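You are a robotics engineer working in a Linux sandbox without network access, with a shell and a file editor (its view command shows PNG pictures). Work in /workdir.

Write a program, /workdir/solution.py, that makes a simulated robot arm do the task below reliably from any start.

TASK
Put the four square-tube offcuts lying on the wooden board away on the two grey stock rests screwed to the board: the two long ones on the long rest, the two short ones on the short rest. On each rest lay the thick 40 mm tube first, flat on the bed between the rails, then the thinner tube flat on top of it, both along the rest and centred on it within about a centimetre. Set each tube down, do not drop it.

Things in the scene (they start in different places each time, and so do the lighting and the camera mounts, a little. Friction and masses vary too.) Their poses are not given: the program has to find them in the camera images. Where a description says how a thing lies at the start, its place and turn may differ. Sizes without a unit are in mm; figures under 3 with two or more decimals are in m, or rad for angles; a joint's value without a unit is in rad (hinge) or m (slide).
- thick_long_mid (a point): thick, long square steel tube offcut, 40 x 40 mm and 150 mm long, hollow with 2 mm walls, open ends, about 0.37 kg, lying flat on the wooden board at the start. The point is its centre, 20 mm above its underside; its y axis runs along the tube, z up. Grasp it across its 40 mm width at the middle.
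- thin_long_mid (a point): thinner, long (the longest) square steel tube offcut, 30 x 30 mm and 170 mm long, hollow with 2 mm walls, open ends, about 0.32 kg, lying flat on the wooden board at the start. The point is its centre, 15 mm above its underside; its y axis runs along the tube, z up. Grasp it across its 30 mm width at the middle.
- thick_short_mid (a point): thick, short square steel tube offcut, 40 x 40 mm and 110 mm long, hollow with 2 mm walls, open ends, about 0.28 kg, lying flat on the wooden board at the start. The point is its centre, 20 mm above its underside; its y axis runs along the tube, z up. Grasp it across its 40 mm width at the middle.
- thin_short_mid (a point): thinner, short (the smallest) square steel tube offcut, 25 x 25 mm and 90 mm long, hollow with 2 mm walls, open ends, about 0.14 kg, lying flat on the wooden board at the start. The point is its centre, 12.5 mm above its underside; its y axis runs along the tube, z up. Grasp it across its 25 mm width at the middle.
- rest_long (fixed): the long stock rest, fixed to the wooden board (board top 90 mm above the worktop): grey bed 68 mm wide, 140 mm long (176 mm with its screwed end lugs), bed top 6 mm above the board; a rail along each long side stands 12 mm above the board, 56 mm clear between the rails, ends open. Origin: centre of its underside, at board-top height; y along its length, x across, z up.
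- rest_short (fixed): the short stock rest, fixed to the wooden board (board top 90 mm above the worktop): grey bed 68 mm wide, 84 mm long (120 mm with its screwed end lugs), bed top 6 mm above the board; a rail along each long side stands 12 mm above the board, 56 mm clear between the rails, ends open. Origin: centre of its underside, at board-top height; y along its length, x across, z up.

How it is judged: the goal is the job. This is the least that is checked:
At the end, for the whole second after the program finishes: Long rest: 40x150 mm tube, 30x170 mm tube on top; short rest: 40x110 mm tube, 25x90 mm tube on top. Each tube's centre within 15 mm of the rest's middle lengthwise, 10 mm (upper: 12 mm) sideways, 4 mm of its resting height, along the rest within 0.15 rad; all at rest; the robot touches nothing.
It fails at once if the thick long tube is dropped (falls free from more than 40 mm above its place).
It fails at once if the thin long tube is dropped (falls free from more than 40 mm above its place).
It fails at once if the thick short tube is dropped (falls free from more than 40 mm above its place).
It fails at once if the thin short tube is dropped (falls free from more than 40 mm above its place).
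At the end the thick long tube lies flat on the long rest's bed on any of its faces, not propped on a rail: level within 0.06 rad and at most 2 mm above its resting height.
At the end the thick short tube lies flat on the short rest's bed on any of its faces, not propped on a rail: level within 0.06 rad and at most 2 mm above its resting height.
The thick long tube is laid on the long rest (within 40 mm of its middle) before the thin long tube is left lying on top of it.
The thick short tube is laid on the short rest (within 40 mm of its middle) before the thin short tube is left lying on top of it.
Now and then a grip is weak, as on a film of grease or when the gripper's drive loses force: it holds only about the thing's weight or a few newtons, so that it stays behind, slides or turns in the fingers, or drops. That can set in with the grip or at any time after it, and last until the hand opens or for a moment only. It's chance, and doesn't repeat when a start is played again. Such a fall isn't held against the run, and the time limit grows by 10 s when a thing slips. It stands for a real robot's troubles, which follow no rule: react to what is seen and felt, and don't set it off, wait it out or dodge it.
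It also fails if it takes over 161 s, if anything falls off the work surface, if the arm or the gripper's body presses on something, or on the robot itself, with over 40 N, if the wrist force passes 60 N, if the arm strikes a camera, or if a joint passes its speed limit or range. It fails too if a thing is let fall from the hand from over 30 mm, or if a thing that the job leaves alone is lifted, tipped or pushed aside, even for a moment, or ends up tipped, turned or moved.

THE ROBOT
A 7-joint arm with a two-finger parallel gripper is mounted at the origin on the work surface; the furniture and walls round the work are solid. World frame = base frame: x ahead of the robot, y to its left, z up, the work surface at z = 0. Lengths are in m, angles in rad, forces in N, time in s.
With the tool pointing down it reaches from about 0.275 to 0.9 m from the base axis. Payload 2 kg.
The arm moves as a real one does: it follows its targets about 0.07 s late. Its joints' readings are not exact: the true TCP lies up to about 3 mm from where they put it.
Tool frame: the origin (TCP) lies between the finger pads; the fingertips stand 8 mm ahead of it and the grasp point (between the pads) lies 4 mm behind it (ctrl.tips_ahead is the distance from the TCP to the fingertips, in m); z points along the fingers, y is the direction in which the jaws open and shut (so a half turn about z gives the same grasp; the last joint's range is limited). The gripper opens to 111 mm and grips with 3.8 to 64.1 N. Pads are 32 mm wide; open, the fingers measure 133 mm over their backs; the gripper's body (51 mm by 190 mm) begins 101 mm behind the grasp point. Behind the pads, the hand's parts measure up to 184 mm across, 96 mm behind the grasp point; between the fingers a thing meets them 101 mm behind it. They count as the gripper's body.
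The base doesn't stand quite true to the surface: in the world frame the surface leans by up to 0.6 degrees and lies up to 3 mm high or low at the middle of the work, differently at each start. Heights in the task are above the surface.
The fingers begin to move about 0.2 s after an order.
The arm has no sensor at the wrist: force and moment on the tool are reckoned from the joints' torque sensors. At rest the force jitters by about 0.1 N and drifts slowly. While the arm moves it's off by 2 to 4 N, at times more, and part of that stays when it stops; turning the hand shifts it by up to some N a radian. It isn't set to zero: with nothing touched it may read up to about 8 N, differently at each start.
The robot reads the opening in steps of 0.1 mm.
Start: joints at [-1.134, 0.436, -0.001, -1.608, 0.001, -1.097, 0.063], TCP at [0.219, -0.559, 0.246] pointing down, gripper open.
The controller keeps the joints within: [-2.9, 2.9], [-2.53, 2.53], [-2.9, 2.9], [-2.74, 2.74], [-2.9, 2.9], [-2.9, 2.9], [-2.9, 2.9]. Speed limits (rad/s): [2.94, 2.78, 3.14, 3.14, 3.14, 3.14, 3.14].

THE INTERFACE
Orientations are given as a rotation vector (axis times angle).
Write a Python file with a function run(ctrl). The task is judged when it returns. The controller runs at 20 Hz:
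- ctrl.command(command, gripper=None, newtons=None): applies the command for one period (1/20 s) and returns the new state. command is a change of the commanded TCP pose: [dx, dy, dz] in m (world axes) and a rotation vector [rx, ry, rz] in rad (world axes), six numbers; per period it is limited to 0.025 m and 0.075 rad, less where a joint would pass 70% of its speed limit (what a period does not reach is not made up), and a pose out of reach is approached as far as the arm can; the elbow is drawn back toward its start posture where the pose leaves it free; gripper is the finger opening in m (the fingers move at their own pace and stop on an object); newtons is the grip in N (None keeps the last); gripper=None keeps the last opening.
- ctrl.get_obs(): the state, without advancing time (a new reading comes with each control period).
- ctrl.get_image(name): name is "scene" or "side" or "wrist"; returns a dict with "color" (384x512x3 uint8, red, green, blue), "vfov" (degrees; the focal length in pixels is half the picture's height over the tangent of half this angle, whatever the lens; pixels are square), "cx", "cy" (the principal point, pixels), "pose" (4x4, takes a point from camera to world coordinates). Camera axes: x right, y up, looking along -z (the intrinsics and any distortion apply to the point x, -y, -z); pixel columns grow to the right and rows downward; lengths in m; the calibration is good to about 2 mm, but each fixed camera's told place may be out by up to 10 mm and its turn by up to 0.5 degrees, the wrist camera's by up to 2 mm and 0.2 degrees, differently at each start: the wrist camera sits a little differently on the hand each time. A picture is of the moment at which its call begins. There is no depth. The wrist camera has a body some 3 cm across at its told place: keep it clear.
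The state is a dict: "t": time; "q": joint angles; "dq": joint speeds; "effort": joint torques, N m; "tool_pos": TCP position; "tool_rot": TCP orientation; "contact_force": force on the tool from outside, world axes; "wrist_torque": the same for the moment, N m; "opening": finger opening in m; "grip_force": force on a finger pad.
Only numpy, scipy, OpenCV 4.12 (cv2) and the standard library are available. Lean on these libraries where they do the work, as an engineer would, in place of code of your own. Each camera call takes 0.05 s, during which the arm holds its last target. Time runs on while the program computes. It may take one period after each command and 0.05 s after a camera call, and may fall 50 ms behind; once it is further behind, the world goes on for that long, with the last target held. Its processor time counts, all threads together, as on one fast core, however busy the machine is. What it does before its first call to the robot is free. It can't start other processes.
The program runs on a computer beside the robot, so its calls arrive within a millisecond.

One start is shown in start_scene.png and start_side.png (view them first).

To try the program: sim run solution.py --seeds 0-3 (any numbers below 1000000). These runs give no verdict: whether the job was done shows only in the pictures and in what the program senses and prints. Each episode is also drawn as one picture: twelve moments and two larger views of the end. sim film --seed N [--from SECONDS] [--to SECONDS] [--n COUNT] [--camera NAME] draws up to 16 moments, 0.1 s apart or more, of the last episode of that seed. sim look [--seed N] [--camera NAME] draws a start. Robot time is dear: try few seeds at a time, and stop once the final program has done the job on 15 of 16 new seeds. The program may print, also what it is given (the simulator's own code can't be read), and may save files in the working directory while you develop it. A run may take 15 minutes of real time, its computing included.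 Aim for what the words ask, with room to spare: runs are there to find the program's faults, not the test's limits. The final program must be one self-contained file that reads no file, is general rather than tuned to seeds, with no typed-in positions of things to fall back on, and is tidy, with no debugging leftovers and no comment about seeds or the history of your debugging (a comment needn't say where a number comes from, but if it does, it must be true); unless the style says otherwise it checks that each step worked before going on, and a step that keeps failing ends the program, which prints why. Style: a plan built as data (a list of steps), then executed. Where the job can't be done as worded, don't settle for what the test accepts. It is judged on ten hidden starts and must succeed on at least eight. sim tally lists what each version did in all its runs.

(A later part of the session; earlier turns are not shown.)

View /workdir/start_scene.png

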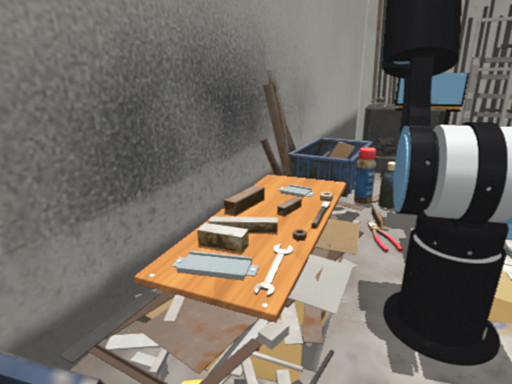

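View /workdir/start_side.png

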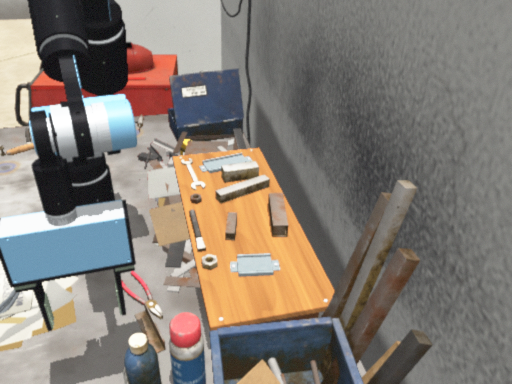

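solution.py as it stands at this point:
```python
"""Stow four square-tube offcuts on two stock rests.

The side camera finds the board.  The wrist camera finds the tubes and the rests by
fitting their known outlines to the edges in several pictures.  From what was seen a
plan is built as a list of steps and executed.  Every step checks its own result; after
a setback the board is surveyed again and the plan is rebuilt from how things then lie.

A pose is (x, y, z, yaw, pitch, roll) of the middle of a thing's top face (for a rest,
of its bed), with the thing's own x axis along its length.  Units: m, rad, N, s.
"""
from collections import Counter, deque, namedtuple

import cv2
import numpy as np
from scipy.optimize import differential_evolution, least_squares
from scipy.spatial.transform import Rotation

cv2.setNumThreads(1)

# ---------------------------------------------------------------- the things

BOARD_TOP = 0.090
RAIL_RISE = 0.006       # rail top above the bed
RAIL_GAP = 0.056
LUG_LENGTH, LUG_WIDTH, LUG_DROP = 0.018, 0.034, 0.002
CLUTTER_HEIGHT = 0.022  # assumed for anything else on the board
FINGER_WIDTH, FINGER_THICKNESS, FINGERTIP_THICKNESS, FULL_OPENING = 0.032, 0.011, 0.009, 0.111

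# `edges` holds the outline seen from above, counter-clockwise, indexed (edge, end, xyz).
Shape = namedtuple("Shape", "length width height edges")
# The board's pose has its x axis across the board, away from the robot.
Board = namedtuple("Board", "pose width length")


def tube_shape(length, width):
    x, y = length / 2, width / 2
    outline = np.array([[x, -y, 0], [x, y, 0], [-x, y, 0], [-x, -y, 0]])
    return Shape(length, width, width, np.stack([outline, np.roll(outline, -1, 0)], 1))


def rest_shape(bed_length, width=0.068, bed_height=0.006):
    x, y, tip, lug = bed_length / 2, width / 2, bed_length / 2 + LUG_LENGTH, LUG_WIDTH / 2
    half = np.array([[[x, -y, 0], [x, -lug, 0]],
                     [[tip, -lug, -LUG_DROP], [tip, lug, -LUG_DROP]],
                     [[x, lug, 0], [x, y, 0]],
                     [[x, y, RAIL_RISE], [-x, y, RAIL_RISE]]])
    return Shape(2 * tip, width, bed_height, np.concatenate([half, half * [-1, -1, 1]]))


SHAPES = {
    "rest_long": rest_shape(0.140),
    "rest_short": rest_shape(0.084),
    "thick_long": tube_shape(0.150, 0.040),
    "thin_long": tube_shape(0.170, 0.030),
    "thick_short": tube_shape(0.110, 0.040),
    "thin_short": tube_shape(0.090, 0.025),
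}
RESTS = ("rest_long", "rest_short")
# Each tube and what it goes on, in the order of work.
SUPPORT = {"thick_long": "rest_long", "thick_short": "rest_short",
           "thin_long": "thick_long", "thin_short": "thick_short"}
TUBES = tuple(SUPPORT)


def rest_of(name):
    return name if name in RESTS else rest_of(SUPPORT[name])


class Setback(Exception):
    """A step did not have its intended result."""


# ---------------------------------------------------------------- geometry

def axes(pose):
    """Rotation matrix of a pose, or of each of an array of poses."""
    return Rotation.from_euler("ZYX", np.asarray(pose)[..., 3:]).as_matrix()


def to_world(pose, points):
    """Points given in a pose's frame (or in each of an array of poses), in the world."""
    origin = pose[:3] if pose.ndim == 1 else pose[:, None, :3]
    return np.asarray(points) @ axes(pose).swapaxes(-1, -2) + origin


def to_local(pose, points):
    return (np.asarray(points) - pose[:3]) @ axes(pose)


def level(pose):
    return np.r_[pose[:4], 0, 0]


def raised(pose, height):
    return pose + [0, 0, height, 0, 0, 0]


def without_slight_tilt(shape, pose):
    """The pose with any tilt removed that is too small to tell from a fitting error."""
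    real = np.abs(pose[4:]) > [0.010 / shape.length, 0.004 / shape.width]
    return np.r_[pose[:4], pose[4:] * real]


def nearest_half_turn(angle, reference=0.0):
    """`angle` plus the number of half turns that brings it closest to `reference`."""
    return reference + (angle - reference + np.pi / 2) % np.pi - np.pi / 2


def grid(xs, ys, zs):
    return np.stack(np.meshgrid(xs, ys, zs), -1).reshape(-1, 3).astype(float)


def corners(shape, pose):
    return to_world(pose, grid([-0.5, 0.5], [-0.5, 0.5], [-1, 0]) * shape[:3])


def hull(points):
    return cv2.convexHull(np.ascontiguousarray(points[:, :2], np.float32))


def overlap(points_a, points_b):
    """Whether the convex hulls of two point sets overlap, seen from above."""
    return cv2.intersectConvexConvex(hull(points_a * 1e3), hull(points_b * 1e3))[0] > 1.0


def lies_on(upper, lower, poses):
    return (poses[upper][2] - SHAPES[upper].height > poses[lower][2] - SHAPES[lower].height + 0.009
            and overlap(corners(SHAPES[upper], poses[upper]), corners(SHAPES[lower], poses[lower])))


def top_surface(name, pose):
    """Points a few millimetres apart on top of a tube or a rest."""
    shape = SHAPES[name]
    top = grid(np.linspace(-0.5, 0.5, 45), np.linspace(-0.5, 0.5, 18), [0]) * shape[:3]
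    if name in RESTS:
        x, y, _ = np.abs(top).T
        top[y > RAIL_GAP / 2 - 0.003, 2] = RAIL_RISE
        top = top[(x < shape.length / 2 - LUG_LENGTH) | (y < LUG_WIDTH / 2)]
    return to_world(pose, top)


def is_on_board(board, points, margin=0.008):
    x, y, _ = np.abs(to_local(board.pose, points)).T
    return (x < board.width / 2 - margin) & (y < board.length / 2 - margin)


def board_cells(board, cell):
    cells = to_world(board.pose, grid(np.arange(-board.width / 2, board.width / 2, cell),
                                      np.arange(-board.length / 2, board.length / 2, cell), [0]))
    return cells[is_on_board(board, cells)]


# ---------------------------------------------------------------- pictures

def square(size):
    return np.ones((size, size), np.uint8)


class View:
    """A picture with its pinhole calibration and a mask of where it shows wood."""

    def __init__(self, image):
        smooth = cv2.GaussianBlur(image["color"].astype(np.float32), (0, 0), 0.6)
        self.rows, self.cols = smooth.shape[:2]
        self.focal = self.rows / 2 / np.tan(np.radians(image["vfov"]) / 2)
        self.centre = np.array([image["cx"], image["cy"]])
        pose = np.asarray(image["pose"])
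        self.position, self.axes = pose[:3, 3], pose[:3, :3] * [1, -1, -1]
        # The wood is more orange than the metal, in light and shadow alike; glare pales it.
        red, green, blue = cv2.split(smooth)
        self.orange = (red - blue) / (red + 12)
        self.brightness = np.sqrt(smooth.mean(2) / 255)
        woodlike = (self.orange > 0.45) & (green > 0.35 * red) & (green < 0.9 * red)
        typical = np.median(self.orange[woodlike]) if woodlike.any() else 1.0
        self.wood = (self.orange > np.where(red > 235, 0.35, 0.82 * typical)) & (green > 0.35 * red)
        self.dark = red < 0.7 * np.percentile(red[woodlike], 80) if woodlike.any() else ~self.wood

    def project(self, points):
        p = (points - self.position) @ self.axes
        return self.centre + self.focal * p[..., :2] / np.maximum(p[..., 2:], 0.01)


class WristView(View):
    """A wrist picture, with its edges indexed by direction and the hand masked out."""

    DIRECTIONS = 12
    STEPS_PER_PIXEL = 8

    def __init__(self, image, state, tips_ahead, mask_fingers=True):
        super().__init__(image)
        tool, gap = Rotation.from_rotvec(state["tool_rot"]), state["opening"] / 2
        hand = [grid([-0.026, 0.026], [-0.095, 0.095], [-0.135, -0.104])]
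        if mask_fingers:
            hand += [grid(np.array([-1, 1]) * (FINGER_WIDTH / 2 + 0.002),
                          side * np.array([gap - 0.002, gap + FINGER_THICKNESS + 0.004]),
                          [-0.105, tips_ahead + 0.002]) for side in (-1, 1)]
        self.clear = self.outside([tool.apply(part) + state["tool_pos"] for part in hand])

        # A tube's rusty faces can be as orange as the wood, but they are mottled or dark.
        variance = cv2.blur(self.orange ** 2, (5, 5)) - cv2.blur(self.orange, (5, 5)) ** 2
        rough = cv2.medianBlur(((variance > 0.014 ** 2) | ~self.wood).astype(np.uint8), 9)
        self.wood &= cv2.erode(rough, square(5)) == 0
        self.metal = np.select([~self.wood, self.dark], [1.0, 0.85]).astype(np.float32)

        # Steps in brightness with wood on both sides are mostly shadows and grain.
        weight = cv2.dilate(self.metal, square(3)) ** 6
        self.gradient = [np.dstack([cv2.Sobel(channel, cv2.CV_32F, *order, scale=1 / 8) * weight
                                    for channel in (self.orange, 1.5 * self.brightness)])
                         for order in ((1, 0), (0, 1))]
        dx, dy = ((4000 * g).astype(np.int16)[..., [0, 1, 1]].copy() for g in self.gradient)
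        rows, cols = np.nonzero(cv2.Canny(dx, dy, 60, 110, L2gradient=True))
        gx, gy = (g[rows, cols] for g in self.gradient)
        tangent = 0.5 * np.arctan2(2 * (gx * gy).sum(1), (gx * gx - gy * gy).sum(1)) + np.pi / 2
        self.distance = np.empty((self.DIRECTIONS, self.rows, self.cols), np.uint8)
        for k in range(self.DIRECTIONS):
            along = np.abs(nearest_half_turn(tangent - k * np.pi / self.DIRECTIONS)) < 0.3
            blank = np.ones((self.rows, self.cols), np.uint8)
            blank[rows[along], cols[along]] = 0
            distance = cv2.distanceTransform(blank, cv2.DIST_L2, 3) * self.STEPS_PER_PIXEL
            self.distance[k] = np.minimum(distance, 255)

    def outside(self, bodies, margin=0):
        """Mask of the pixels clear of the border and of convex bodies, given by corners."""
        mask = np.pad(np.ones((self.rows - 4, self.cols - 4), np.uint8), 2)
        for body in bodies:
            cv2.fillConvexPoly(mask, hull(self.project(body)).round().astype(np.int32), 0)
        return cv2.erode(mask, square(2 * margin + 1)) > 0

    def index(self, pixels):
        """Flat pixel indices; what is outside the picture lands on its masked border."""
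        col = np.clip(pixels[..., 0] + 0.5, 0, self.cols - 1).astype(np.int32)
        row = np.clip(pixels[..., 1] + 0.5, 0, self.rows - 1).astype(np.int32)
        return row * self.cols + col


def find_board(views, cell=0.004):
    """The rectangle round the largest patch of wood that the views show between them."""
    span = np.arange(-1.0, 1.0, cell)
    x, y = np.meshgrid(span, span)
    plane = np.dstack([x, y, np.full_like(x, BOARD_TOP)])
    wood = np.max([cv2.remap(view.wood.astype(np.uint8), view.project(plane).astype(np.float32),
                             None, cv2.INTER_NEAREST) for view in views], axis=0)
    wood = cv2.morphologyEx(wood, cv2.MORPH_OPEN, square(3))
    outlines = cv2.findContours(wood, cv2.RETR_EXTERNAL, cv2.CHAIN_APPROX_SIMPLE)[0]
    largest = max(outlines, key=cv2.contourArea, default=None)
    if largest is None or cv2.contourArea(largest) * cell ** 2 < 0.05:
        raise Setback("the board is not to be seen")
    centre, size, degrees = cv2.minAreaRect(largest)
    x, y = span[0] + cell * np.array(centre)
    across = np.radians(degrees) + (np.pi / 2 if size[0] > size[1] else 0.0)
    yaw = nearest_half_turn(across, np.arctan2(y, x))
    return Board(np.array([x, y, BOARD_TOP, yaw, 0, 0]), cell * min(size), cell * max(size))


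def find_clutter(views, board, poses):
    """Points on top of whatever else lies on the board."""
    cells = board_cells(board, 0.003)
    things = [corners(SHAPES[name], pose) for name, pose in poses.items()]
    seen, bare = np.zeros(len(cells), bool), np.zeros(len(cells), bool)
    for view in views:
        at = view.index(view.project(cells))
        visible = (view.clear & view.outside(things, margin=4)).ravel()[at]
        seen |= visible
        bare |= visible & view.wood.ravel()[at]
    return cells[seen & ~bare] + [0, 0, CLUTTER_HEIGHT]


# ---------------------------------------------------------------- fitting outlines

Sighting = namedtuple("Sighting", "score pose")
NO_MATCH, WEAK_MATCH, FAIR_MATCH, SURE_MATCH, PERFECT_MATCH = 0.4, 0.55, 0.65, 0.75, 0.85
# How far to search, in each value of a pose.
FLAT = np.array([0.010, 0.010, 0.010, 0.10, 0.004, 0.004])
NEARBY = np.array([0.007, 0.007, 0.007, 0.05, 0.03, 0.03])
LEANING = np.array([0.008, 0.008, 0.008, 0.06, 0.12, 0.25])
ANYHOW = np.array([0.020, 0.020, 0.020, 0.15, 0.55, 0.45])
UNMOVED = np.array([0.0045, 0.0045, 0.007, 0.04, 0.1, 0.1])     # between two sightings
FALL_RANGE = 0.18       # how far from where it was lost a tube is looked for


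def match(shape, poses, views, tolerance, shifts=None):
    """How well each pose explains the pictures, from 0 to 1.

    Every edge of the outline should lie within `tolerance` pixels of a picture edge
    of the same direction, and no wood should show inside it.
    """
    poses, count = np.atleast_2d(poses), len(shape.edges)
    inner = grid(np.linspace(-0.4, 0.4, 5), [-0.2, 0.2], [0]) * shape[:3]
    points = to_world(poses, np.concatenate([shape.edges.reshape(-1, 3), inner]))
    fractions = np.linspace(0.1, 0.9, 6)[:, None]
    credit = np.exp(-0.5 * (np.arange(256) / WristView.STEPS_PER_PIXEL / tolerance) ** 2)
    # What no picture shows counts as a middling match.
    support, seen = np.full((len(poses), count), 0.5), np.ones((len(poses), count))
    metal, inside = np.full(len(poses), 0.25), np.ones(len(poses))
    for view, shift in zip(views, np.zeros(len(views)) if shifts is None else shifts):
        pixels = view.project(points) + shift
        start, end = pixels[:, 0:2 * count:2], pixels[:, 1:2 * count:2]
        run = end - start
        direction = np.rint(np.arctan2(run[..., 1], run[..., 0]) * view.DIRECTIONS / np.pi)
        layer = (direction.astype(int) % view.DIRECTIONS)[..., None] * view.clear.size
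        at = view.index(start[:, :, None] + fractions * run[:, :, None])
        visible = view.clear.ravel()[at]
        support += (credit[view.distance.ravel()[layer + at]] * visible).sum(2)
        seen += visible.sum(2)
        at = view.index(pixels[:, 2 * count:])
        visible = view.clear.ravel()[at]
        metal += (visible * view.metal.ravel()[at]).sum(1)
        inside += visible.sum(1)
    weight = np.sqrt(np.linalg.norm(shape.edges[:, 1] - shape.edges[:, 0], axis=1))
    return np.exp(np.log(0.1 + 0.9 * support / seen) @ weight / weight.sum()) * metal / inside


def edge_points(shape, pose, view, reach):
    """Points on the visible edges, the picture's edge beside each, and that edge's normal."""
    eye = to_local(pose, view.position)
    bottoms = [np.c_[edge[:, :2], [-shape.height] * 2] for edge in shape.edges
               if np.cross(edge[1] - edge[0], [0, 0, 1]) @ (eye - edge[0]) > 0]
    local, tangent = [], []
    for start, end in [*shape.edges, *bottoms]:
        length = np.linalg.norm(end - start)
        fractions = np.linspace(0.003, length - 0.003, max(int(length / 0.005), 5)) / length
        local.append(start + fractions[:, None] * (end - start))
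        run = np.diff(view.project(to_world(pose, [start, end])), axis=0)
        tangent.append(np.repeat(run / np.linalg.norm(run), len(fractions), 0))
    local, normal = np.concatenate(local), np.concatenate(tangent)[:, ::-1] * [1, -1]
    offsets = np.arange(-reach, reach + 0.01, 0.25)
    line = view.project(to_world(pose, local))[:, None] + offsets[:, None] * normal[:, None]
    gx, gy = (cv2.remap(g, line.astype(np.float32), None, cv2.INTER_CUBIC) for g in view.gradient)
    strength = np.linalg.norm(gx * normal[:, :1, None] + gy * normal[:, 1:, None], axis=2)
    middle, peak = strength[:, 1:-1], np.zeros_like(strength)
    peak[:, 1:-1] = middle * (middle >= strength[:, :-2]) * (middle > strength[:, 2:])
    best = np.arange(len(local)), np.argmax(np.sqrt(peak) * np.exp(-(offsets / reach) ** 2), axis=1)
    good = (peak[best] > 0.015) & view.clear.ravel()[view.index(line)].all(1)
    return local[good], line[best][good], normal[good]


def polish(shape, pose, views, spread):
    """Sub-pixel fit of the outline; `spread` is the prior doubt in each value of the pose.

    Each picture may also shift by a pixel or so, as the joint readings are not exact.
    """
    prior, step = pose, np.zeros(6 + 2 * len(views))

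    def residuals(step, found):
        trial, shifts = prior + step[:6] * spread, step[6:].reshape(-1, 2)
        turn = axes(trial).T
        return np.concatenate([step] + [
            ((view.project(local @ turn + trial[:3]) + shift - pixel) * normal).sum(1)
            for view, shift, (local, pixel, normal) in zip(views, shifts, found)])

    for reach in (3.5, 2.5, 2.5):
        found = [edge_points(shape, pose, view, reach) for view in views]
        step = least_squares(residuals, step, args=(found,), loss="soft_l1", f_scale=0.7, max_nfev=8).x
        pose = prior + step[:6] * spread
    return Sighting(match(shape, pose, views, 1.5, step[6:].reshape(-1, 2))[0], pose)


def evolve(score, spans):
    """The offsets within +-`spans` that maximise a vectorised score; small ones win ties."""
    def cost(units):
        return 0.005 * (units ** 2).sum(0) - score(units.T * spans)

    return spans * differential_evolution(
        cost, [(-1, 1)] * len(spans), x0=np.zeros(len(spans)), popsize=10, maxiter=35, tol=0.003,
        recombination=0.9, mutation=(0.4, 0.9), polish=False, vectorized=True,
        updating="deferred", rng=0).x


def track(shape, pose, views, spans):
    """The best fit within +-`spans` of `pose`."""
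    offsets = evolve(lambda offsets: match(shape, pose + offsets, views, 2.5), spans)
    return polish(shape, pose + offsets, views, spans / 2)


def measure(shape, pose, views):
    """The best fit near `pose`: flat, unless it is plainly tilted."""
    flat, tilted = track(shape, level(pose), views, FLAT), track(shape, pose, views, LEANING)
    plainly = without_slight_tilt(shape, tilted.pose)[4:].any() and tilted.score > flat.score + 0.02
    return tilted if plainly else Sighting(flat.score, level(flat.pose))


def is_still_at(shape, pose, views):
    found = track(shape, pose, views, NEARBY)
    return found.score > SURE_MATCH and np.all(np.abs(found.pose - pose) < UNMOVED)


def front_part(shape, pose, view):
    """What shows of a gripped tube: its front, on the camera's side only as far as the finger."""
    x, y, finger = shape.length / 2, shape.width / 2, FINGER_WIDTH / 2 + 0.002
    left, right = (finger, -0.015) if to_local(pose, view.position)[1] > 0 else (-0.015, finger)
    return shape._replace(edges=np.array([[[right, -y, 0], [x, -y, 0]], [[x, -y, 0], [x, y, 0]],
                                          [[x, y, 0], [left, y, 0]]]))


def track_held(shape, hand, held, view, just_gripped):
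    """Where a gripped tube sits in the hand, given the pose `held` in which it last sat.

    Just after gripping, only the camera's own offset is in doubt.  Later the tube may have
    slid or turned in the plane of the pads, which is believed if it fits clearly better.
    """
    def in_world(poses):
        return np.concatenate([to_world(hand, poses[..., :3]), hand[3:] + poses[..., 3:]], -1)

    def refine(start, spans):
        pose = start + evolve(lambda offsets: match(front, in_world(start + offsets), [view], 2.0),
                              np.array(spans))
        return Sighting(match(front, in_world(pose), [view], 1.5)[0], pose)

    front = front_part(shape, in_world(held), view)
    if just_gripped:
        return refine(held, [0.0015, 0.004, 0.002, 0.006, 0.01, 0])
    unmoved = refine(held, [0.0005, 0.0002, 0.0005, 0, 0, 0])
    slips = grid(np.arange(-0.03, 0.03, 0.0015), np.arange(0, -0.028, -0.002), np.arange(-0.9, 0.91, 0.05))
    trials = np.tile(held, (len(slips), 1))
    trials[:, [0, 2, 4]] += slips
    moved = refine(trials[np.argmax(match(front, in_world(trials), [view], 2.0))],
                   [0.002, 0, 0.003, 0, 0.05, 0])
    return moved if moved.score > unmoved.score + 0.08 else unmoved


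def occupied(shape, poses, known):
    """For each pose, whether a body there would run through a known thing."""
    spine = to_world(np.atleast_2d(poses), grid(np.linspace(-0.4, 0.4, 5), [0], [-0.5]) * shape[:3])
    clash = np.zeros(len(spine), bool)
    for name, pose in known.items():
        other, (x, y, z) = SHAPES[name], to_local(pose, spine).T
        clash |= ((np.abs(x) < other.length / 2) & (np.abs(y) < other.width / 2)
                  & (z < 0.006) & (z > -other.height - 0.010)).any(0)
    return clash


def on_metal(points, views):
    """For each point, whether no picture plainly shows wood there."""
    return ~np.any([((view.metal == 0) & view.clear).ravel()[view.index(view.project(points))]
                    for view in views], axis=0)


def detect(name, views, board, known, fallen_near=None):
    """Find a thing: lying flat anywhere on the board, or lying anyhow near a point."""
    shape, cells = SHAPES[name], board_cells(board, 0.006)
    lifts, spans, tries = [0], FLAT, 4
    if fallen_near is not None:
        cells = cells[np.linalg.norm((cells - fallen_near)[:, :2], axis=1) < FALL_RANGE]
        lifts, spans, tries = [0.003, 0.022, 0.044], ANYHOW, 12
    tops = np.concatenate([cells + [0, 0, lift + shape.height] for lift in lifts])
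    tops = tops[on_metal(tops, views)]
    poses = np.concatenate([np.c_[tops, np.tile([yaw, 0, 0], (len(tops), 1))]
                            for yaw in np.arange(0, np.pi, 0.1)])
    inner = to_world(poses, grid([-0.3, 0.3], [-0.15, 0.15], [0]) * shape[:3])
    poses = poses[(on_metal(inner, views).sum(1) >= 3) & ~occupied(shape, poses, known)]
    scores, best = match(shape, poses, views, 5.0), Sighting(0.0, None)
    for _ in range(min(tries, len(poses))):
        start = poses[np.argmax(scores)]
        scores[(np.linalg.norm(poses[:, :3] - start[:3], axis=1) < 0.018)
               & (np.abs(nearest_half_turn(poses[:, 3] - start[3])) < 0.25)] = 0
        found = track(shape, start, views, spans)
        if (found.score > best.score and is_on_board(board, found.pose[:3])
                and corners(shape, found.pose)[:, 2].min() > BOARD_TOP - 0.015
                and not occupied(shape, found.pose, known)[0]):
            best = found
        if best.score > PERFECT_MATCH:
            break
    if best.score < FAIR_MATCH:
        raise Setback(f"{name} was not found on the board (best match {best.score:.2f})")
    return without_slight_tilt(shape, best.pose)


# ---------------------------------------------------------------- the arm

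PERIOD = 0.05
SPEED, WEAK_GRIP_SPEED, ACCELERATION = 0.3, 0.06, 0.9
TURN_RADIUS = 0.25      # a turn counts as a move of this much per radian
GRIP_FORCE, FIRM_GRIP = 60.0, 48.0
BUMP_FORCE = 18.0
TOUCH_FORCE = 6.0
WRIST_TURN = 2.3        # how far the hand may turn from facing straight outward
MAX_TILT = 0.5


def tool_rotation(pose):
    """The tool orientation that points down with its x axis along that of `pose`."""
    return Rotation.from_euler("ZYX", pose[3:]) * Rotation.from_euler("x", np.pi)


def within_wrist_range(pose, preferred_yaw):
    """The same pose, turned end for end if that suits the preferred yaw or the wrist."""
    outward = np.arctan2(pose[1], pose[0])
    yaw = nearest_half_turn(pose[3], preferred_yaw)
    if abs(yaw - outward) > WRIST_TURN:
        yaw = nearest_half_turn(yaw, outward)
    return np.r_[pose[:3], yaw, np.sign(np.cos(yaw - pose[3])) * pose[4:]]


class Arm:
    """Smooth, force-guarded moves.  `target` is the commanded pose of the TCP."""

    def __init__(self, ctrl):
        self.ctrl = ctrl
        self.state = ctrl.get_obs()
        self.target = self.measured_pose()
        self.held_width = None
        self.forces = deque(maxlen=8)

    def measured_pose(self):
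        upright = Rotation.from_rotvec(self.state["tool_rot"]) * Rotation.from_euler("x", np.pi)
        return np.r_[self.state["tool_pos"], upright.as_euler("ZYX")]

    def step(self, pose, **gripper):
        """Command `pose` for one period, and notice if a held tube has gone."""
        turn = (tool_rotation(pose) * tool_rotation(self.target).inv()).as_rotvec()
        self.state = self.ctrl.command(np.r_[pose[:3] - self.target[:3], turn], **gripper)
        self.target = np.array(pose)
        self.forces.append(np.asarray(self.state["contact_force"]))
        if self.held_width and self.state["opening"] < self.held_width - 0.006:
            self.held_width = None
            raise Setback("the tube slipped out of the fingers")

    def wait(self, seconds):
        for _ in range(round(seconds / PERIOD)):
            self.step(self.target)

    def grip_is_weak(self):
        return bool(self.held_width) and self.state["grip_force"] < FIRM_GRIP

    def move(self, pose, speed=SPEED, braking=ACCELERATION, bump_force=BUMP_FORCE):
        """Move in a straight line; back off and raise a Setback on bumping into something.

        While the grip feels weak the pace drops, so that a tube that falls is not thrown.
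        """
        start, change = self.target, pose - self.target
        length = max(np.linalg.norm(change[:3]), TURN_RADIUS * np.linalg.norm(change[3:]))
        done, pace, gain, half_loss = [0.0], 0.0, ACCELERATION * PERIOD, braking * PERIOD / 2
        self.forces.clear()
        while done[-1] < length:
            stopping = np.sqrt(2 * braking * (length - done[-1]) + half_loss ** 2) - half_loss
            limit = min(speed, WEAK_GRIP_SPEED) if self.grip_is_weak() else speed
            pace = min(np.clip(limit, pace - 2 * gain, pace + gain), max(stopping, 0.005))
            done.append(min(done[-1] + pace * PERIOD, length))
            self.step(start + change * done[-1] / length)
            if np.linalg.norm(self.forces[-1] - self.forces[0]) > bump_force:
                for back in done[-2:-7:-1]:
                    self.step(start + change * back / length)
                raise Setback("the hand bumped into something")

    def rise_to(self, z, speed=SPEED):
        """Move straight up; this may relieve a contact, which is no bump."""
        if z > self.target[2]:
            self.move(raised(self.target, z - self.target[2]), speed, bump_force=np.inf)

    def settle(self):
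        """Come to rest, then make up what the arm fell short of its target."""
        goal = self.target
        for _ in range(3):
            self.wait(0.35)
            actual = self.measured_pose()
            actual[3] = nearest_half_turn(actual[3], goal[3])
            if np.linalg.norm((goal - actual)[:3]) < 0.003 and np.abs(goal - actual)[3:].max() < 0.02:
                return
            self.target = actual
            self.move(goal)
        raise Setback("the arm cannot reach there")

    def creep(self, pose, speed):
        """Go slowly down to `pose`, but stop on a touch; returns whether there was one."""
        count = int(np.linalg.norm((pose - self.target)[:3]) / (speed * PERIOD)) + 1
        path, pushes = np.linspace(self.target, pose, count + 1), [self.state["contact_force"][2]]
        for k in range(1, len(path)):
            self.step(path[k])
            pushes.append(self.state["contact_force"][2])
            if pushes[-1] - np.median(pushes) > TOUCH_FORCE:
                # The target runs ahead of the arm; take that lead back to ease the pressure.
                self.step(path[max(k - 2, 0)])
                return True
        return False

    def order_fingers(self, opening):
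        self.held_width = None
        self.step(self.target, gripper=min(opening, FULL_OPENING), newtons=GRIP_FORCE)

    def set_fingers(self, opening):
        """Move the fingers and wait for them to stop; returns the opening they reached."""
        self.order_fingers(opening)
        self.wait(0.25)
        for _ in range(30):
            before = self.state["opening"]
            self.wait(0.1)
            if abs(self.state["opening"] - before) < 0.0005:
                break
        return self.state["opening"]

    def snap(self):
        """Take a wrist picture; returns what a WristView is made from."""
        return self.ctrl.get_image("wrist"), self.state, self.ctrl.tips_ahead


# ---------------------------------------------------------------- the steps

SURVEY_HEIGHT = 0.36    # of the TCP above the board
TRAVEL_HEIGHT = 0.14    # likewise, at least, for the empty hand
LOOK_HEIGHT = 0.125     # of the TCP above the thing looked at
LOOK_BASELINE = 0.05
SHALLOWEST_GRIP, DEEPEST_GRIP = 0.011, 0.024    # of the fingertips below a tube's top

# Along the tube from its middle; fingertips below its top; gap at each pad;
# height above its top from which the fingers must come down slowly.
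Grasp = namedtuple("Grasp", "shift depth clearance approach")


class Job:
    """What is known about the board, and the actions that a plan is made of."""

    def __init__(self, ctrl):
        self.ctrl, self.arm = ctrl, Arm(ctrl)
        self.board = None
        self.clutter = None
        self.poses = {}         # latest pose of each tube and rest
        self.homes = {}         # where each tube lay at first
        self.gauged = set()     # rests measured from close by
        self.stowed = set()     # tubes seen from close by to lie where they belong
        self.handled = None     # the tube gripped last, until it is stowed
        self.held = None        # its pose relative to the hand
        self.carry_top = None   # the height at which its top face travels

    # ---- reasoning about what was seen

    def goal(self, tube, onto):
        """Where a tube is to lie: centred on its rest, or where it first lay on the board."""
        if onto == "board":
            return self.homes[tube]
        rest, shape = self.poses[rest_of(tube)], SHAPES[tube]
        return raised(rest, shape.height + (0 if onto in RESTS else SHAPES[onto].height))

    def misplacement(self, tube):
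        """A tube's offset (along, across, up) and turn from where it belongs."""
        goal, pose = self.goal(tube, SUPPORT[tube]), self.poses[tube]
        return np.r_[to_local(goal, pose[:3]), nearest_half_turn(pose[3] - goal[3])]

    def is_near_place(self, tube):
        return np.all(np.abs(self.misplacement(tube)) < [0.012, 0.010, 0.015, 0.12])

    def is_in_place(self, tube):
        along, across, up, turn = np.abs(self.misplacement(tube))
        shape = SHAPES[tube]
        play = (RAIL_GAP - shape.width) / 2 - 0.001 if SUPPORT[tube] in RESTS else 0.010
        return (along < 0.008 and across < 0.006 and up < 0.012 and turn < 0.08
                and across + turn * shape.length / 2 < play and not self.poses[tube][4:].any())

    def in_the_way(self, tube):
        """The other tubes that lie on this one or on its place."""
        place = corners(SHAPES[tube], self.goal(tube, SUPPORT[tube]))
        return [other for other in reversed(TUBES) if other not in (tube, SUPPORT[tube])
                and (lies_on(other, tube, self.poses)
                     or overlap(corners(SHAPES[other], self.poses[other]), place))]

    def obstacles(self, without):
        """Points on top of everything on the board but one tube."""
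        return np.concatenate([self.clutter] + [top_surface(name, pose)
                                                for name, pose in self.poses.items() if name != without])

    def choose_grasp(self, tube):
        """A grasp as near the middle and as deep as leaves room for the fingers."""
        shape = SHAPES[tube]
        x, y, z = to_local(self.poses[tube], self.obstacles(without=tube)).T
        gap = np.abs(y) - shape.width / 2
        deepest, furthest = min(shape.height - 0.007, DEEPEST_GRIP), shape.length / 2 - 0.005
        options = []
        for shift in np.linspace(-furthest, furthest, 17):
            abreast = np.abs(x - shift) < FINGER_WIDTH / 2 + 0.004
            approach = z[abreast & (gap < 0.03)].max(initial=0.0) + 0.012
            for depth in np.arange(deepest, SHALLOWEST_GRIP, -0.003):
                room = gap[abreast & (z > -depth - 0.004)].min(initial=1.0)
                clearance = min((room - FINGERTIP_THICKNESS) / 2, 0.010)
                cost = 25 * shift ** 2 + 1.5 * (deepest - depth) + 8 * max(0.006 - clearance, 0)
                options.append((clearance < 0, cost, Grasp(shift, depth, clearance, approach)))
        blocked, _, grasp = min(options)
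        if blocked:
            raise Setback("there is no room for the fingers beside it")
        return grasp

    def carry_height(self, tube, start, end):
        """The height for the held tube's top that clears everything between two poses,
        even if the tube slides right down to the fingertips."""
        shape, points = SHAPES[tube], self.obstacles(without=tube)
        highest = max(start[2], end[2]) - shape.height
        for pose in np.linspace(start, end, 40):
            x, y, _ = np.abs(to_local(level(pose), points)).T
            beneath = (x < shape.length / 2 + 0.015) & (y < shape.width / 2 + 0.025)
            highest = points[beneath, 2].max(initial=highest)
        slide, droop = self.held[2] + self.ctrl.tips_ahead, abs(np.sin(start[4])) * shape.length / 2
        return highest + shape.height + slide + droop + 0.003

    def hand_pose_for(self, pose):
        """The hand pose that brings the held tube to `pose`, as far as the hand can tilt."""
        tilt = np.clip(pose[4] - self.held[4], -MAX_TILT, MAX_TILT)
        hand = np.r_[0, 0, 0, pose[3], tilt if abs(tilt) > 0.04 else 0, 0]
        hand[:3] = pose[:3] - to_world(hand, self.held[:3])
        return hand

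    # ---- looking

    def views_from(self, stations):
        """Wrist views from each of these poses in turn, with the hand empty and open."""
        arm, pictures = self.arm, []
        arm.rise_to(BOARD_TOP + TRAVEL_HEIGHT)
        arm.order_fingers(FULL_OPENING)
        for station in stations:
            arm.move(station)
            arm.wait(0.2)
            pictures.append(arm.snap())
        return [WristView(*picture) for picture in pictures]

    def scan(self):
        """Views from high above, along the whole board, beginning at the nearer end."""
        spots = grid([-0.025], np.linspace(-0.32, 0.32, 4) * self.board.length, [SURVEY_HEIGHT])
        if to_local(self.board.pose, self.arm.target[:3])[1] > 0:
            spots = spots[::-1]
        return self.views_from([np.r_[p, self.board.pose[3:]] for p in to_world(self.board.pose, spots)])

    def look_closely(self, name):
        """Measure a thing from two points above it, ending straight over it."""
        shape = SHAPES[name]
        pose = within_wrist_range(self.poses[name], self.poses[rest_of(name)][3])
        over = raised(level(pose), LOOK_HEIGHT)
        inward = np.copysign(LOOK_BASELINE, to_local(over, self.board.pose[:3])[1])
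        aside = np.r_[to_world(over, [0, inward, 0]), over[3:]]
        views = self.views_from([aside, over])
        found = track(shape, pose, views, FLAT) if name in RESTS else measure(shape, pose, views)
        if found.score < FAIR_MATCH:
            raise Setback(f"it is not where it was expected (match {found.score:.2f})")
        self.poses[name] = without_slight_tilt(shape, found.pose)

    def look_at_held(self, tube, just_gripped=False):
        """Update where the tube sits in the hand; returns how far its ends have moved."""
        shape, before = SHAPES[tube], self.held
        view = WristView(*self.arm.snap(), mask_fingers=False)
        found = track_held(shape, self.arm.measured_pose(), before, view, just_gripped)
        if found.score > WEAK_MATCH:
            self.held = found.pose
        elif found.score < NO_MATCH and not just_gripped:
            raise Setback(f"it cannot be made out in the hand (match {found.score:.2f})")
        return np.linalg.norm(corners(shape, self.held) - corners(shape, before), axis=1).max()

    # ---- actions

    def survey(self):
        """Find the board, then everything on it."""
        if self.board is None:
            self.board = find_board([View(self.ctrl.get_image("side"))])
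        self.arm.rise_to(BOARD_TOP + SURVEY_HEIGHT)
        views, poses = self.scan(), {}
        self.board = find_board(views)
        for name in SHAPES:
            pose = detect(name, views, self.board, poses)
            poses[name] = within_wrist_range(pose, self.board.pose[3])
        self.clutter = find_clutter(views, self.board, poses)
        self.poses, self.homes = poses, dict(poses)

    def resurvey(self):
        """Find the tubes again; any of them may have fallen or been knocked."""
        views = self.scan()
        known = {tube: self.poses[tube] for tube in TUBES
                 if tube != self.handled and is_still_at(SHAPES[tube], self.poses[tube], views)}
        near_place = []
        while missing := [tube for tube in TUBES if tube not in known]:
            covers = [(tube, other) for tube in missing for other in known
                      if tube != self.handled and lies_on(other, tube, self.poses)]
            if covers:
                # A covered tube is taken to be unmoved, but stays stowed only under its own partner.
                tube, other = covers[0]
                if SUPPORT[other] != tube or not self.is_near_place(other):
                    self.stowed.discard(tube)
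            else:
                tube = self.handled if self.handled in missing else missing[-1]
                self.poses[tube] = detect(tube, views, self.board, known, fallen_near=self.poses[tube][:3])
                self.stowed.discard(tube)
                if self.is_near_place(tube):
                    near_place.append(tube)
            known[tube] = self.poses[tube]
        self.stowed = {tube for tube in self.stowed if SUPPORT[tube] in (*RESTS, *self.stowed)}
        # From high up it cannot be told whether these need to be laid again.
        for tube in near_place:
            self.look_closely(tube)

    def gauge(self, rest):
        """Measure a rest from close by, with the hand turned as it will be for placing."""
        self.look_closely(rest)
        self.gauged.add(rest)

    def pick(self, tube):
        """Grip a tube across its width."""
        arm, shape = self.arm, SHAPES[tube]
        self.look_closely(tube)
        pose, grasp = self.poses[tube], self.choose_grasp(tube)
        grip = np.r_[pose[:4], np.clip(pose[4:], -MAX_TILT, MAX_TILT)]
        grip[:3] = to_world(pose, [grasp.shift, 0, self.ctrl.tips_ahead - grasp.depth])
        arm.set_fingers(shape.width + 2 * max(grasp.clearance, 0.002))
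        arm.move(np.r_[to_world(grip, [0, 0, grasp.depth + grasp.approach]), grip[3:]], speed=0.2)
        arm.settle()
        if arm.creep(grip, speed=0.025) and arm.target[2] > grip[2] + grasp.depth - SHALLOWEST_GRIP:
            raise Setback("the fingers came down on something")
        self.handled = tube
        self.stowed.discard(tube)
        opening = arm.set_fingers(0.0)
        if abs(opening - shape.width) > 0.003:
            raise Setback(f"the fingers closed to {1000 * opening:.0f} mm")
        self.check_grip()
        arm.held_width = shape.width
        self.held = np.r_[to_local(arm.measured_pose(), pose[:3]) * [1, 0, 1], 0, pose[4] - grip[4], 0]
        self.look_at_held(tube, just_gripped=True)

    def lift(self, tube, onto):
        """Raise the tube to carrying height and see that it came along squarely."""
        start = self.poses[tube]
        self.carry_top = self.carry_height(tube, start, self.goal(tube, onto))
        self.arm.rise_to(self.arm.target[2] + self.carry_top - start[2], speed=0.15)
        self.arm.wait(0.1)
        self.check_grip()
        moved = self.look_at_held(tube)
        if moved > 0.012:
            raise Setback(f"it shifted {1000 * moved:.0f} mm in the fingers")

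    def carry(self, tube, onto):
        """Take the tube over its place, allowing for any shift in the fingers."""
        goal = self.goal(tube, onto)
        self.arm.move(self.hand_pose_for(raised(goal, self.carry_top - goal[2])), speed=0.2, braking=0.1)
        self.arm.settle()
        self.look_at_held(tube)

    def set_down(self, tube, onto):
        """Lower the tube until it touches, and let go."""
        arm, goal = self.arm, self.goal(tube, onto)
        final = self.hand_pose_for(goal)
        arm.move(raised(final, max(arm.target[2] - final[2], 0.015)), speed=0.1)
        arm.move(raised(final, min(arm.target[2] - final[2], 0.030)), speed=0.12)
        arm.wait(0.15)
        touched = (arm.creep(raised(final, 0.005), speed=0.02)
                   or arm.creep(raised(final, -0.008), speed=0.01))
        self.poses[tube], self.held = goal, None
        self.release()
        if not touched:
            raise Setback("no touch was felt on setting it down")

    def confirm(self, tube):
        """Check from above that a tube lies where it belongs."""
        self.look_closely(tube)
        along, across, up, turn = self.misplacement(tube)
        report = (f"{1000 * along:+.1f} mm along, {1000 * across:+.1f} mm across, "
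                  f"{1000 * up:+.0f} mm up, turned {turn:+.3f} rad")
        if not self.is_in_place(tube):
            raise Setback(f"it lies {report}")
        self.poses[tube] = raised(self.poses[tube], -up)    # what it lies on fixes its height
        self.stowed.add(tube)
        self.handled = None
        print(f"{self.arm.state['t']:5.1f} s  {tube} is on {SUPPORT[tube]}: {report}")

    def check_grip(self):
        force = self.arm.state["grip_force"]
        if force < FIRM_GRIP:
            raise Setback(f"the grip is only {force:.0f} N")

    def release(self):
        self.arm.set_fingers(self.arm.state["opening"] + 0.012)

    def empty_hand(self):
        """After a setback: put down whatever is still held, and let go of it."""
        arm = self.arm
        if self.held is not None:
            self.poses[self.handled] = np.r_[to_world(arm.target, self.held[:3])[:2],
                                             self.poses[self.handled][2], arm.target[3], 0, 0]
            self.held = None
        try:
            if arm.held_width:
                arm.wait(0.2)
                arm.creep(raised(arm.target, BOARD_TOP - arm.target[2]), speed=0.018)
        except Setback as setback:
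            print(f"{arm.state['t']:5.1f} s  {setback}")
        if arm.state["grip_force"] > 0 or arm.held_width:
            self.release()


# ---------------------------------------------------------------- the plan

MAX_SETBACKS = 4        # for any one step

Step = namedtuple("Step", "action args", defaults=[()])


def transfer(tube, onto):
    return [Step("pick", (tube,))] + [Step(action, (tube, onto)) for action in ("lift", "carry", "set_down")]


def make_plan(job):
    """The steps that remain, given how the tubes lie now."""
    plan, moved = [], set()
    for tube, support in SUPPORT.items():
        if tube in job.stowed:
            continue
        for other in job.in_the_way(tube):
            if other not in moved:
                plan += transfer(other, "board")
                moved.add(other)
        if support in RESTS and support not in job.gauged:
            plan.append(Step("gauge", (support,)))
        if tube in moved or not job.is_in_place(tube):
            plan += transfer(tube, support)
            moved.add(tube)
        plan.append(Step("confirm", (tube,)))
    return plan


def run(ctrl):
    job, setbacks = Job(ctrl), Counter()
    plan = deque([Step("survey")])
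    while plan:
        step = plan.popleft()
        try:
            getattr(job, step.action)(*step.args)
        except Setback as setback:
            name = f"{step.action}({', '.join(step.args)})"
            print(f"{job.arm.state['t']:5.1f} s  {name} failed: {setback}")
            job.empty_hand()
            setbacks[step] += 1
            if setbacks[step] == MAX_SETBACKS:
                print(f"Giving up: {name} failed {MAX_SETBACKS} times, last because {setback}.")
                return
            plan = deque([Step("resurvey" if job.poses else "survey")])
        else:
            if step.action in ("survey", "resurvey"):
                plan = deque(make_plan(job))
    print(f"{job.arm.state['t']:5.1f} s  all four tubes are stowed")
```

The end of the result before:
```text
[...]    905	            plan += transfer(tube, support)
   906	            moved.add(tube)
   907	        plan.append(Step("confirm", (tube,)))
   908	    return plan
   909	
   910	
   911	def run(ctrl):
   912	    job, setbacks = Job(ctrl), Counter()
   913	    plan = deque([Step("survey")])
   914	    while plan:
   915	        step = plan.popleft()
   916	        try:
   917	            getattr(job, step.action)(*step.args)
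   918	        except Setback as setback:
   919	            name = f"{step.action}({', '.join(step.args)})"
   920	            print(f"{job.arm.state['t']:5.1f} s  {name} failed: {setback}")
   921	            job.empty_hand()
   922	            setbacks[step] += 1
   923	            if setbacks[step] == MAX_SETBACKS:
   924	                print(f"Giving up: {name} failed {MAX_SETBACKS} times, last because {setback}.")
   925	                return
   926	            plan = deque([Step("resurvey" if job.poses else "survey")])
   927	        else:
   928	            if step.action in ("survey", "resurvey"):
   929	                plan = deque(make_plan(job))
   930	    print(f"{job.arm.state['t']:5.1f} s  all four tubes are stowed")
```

```bash
cd /workdir; python3 - <<'E'
s=open('solution.py').read()
def rep(a,b):
    global s
    assert s.count(a)==1,a
    s=s.replace(a,b)
rep('''        self.held_width = None
        self.forces = deque''','''        self.shut = False       # whether the fingers were last told to close
        self.held_width = None  # of the tube that should be between them
        self.forces = deque''')
rep('''        self.held_width = None
        self.step(self.target, gripper''','''        self.shut, self.held_width = opening == 0, None
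        self.step(self.target, gripper''')
rep('''        if arm.state["grip_force"] > 0 or arm.held_width:''','''        if arm.shut:''')
rep('''        self.poses[name] = without_slight_tilt(shape, found.pose)''','''        self.poses[name] = without_slight_tilt(shape, found.pose)''')
rep('''    """The offsets within''','''    """The offsets within''')
rep("FINGER_WIDTH, FINGER_THICKNESS, FINGERTIP_THICKNESS, FULL_OPENING = 0.032, 0.011, 0.009, 0.111","FINGER_WIDTH, FULL_OPENING = 0.032, 0.111\nFINGER_THICKNESS, FINGERTIP_THICKNESS = 0.011, 0.009")
rep("NO_MATCH, WEAK_MATCH, FAIR_MATCH, SURE_MATCH, PERFECT_MATCH = 0.4, 0.55, 0.65, 0.75, 0.85","NO_MATCH, WEAK_MATCH, FAIR_MATCH, SURE_MATCH, PERFECT_MATCH = 0.40, 0.55, 0.65, 0.75, 0.85")
rep('''def is_still_at(shape, pose, views):
''','''def is_still_at(shape, pose, views):
    """Whether a thing is plainly seen where it was before."""
''')
open('solution.py','w').write(s)
import pickle,glob,numpy as np
exec(s)
print(to_world(np.zeros((0,6)),[[0,0,0]]).shape, occupied(SHAPES['thin_long'],np.zeros((0,6)),{'thick_long':np.zeros(6)}))
m=[]
for fn in glob.glob('dev/r[0-5].pkl')+glob.glob('dev/old/h*.pkl'):
    L=pickle.load(open(fn,'rb'));ev=[e for e in L['ev'] if e[1]=='creep']
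    for a,b in zip(ev[::2],ev[1::2]):
        if b[4] is False:
            f=[o['contact_force'][2] for o in L['obs'] if a[0]<=o['t']<=b[0]]
            m.append(max(f[i]-np.median(f[:i+1]) for i in range(len(f))))
print(len(m),np.sort(m)[-5:])
E
rm dev/r*.pkl; cat > dev/fault2.py <<'E'

# ---- development only: partial slide, feeble grip and a forced unstacking
_F={'n':0,'mode':None,'todo':{'thick_long':'slide','thick_short':'feeble','thin_long':'slide'},'once':True}
_carry=Job.carry
def carry(self,tube,onto):
    _F['mode']=_F['todo'].pop(tube,None); _F['n']=0; _F['w']=SHAPES[tube].width
    _carry(self,tube,onto); _F['mode']=None; print('   [held',tube,self.held,']')
Job.carry=carry
def FAULT(s,k):
    _F['n']+=1
    if _F['mode']=='slide' and _F['n']==8: return dict(gripper=_F['w']+.001)
    if _F['mode']=='slide' and _F['n']==9: return dict(gripper=0.)
    if _F['mode']=='feeble' and _F['n']==12: return dict(gripper=0.,newtons=3.8)
    return k
_confirm=Job.confirm
def confirm(self,tube):
    _confirm(self,tube)
    if tube=='thin_long' and _F['once']:
        _F['once']=False; self.stowed.discard('thick_long'); raise Setback('[forced doubt about thick_long]')
Job.confirm=confirm
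E
cat solution.py dev/wrap.py dev/fault2.py > devfault.py; sim run devfault.py --seeds 206,207
```

```text
(0, 1, 3) []
80 [1.19957017 1.21713005 1.3297262  1.64734427 1.97081771]
seed 206: ran (119.18 s, 7.58 s of it while the program computed)
  peaks (forces smoothed over 0.04 s; joint_speed as a share of its limit): {'wrist_N': 18.91, 'joint_speed': 0.55}
  printed:
       [held thick_long [ 0.0014  0.0001  0.001   0.0022 -0.0168  0.    ] ]
     28.2 s  thick_long is on rest_long: +0.7 mm along, -0.2 mm across, +2 mm up, turned +0.003 rad
       [held thick_short [-0.0011  0.0003  0.0153  0.001   0.0022  0.    ] ]
     50.3 s  thick_short is on rest_short: -0.5 mm along, -0.9 mm across, +2 mm up, turned +0.003 rad
       [held thin_long [-0.0008 -0.     -0.0023 -0.0002 -0.0792  0.    ] ]
     65.3 s  thin_long is on thick_long: +0.3 mm along, +0.0 mm across, +2 mm up, turned +0.002 rad
     65.3 s  confirm(thin_long) failed: [forced doubt about thick_long]
       [held thin_long [-0.0014 -0.0001  0.0141  0.0037  0.0006  0.    ] ]
     88.0 s  thick_long is on rest_long: +1.1 mm along, -0.1 mm across, +2 mm up, turned +0.004 rad
       [held thin_long [-0.001  -0.0001  0.0151 -0.0008  0.0003  0.    ] ]
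    103.2 s  thin_long is on thick_long: +1.2 mm along, -0.2 mm across, +1 mm up, turned +0.003 rad
       [held thin_short [ 0.0011  0.0002  0.0103 -0.0003 -0.0006  0.    ] ]
    117.6 s  thin_short is on thick_short: -0.8 mm along, -0.5 mm across, +3 mm up, turned +0.004 rad
    117.6 s  all four tubes are stowed
    log 1
seed 207: ran (118.58 s, 8.73 s of it while the program computed)
  peaks (forces smoothed over 0.04 s; joint_speed as a share of its limit): {'wrist_N': 17.42, 'joint_speed': 0.47}
  printed:
       [held thick_long [-0.0005  0.0009  0.0035  0.0005 -0.0321  0.    ] ]
     30.4 s  thick_long is on rest_long: +0.7 mm along, +0.5 mm across, +1 mm up, turned -0.000 rad
       [held thick_short [ 0.0004  0.0009  0.009   0.0005 -0.0073  0.    ] ]
     51.9 s  thick_short is on rest_short: -1.4 mm along, +0.4 mm across, +1 mm up, turned -0.002 rad
       [held thin_long [ 0.0003  0.0008 -0.0021 -0.0003 -0.0336  0.    ] ]
     66.3 s  thin_long is on thick_long: +0.4 mm along, +1.1 mm across, +2 mm up, turned -0.002 rad
     66.3 s  confirm(thin_long) failed: [forced doubt about thick_long]
       [held thin_long [-0.0006  0.0009  0.0141  0.0015  0.0008  0.    ] ]
     87.5 s  thick_long is on rest_long: +0.6 mm along, +0.6 mm across, +1 mm up, turned -0.001 rad
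       [held thin_long [ 0.0002  0.0008  0.0162 -0.0012 -0.0004  0.    ] ]
    101.6 s  thin_long is on thick_long: +0.9 mm along, +1.3 mm across, +2 mm up, turned -0.002 rad
       [held thin_short [ 0.0013  0.0012  0.0104  0.0007 -0.0011  0.    ] ]
    117.0 s  thin_short is on thick_short: -0.7 mm along, -0.6 mm across, +5 mm up, turned -0.004 rad
    117.0 s  all four tubes are stowed
    log 0
seed 206 drawn, picture: /workdir/pics/film_36_206.png
seed 207 drawn, picture: /workdir/pics/film_36_207.png
2 run
```

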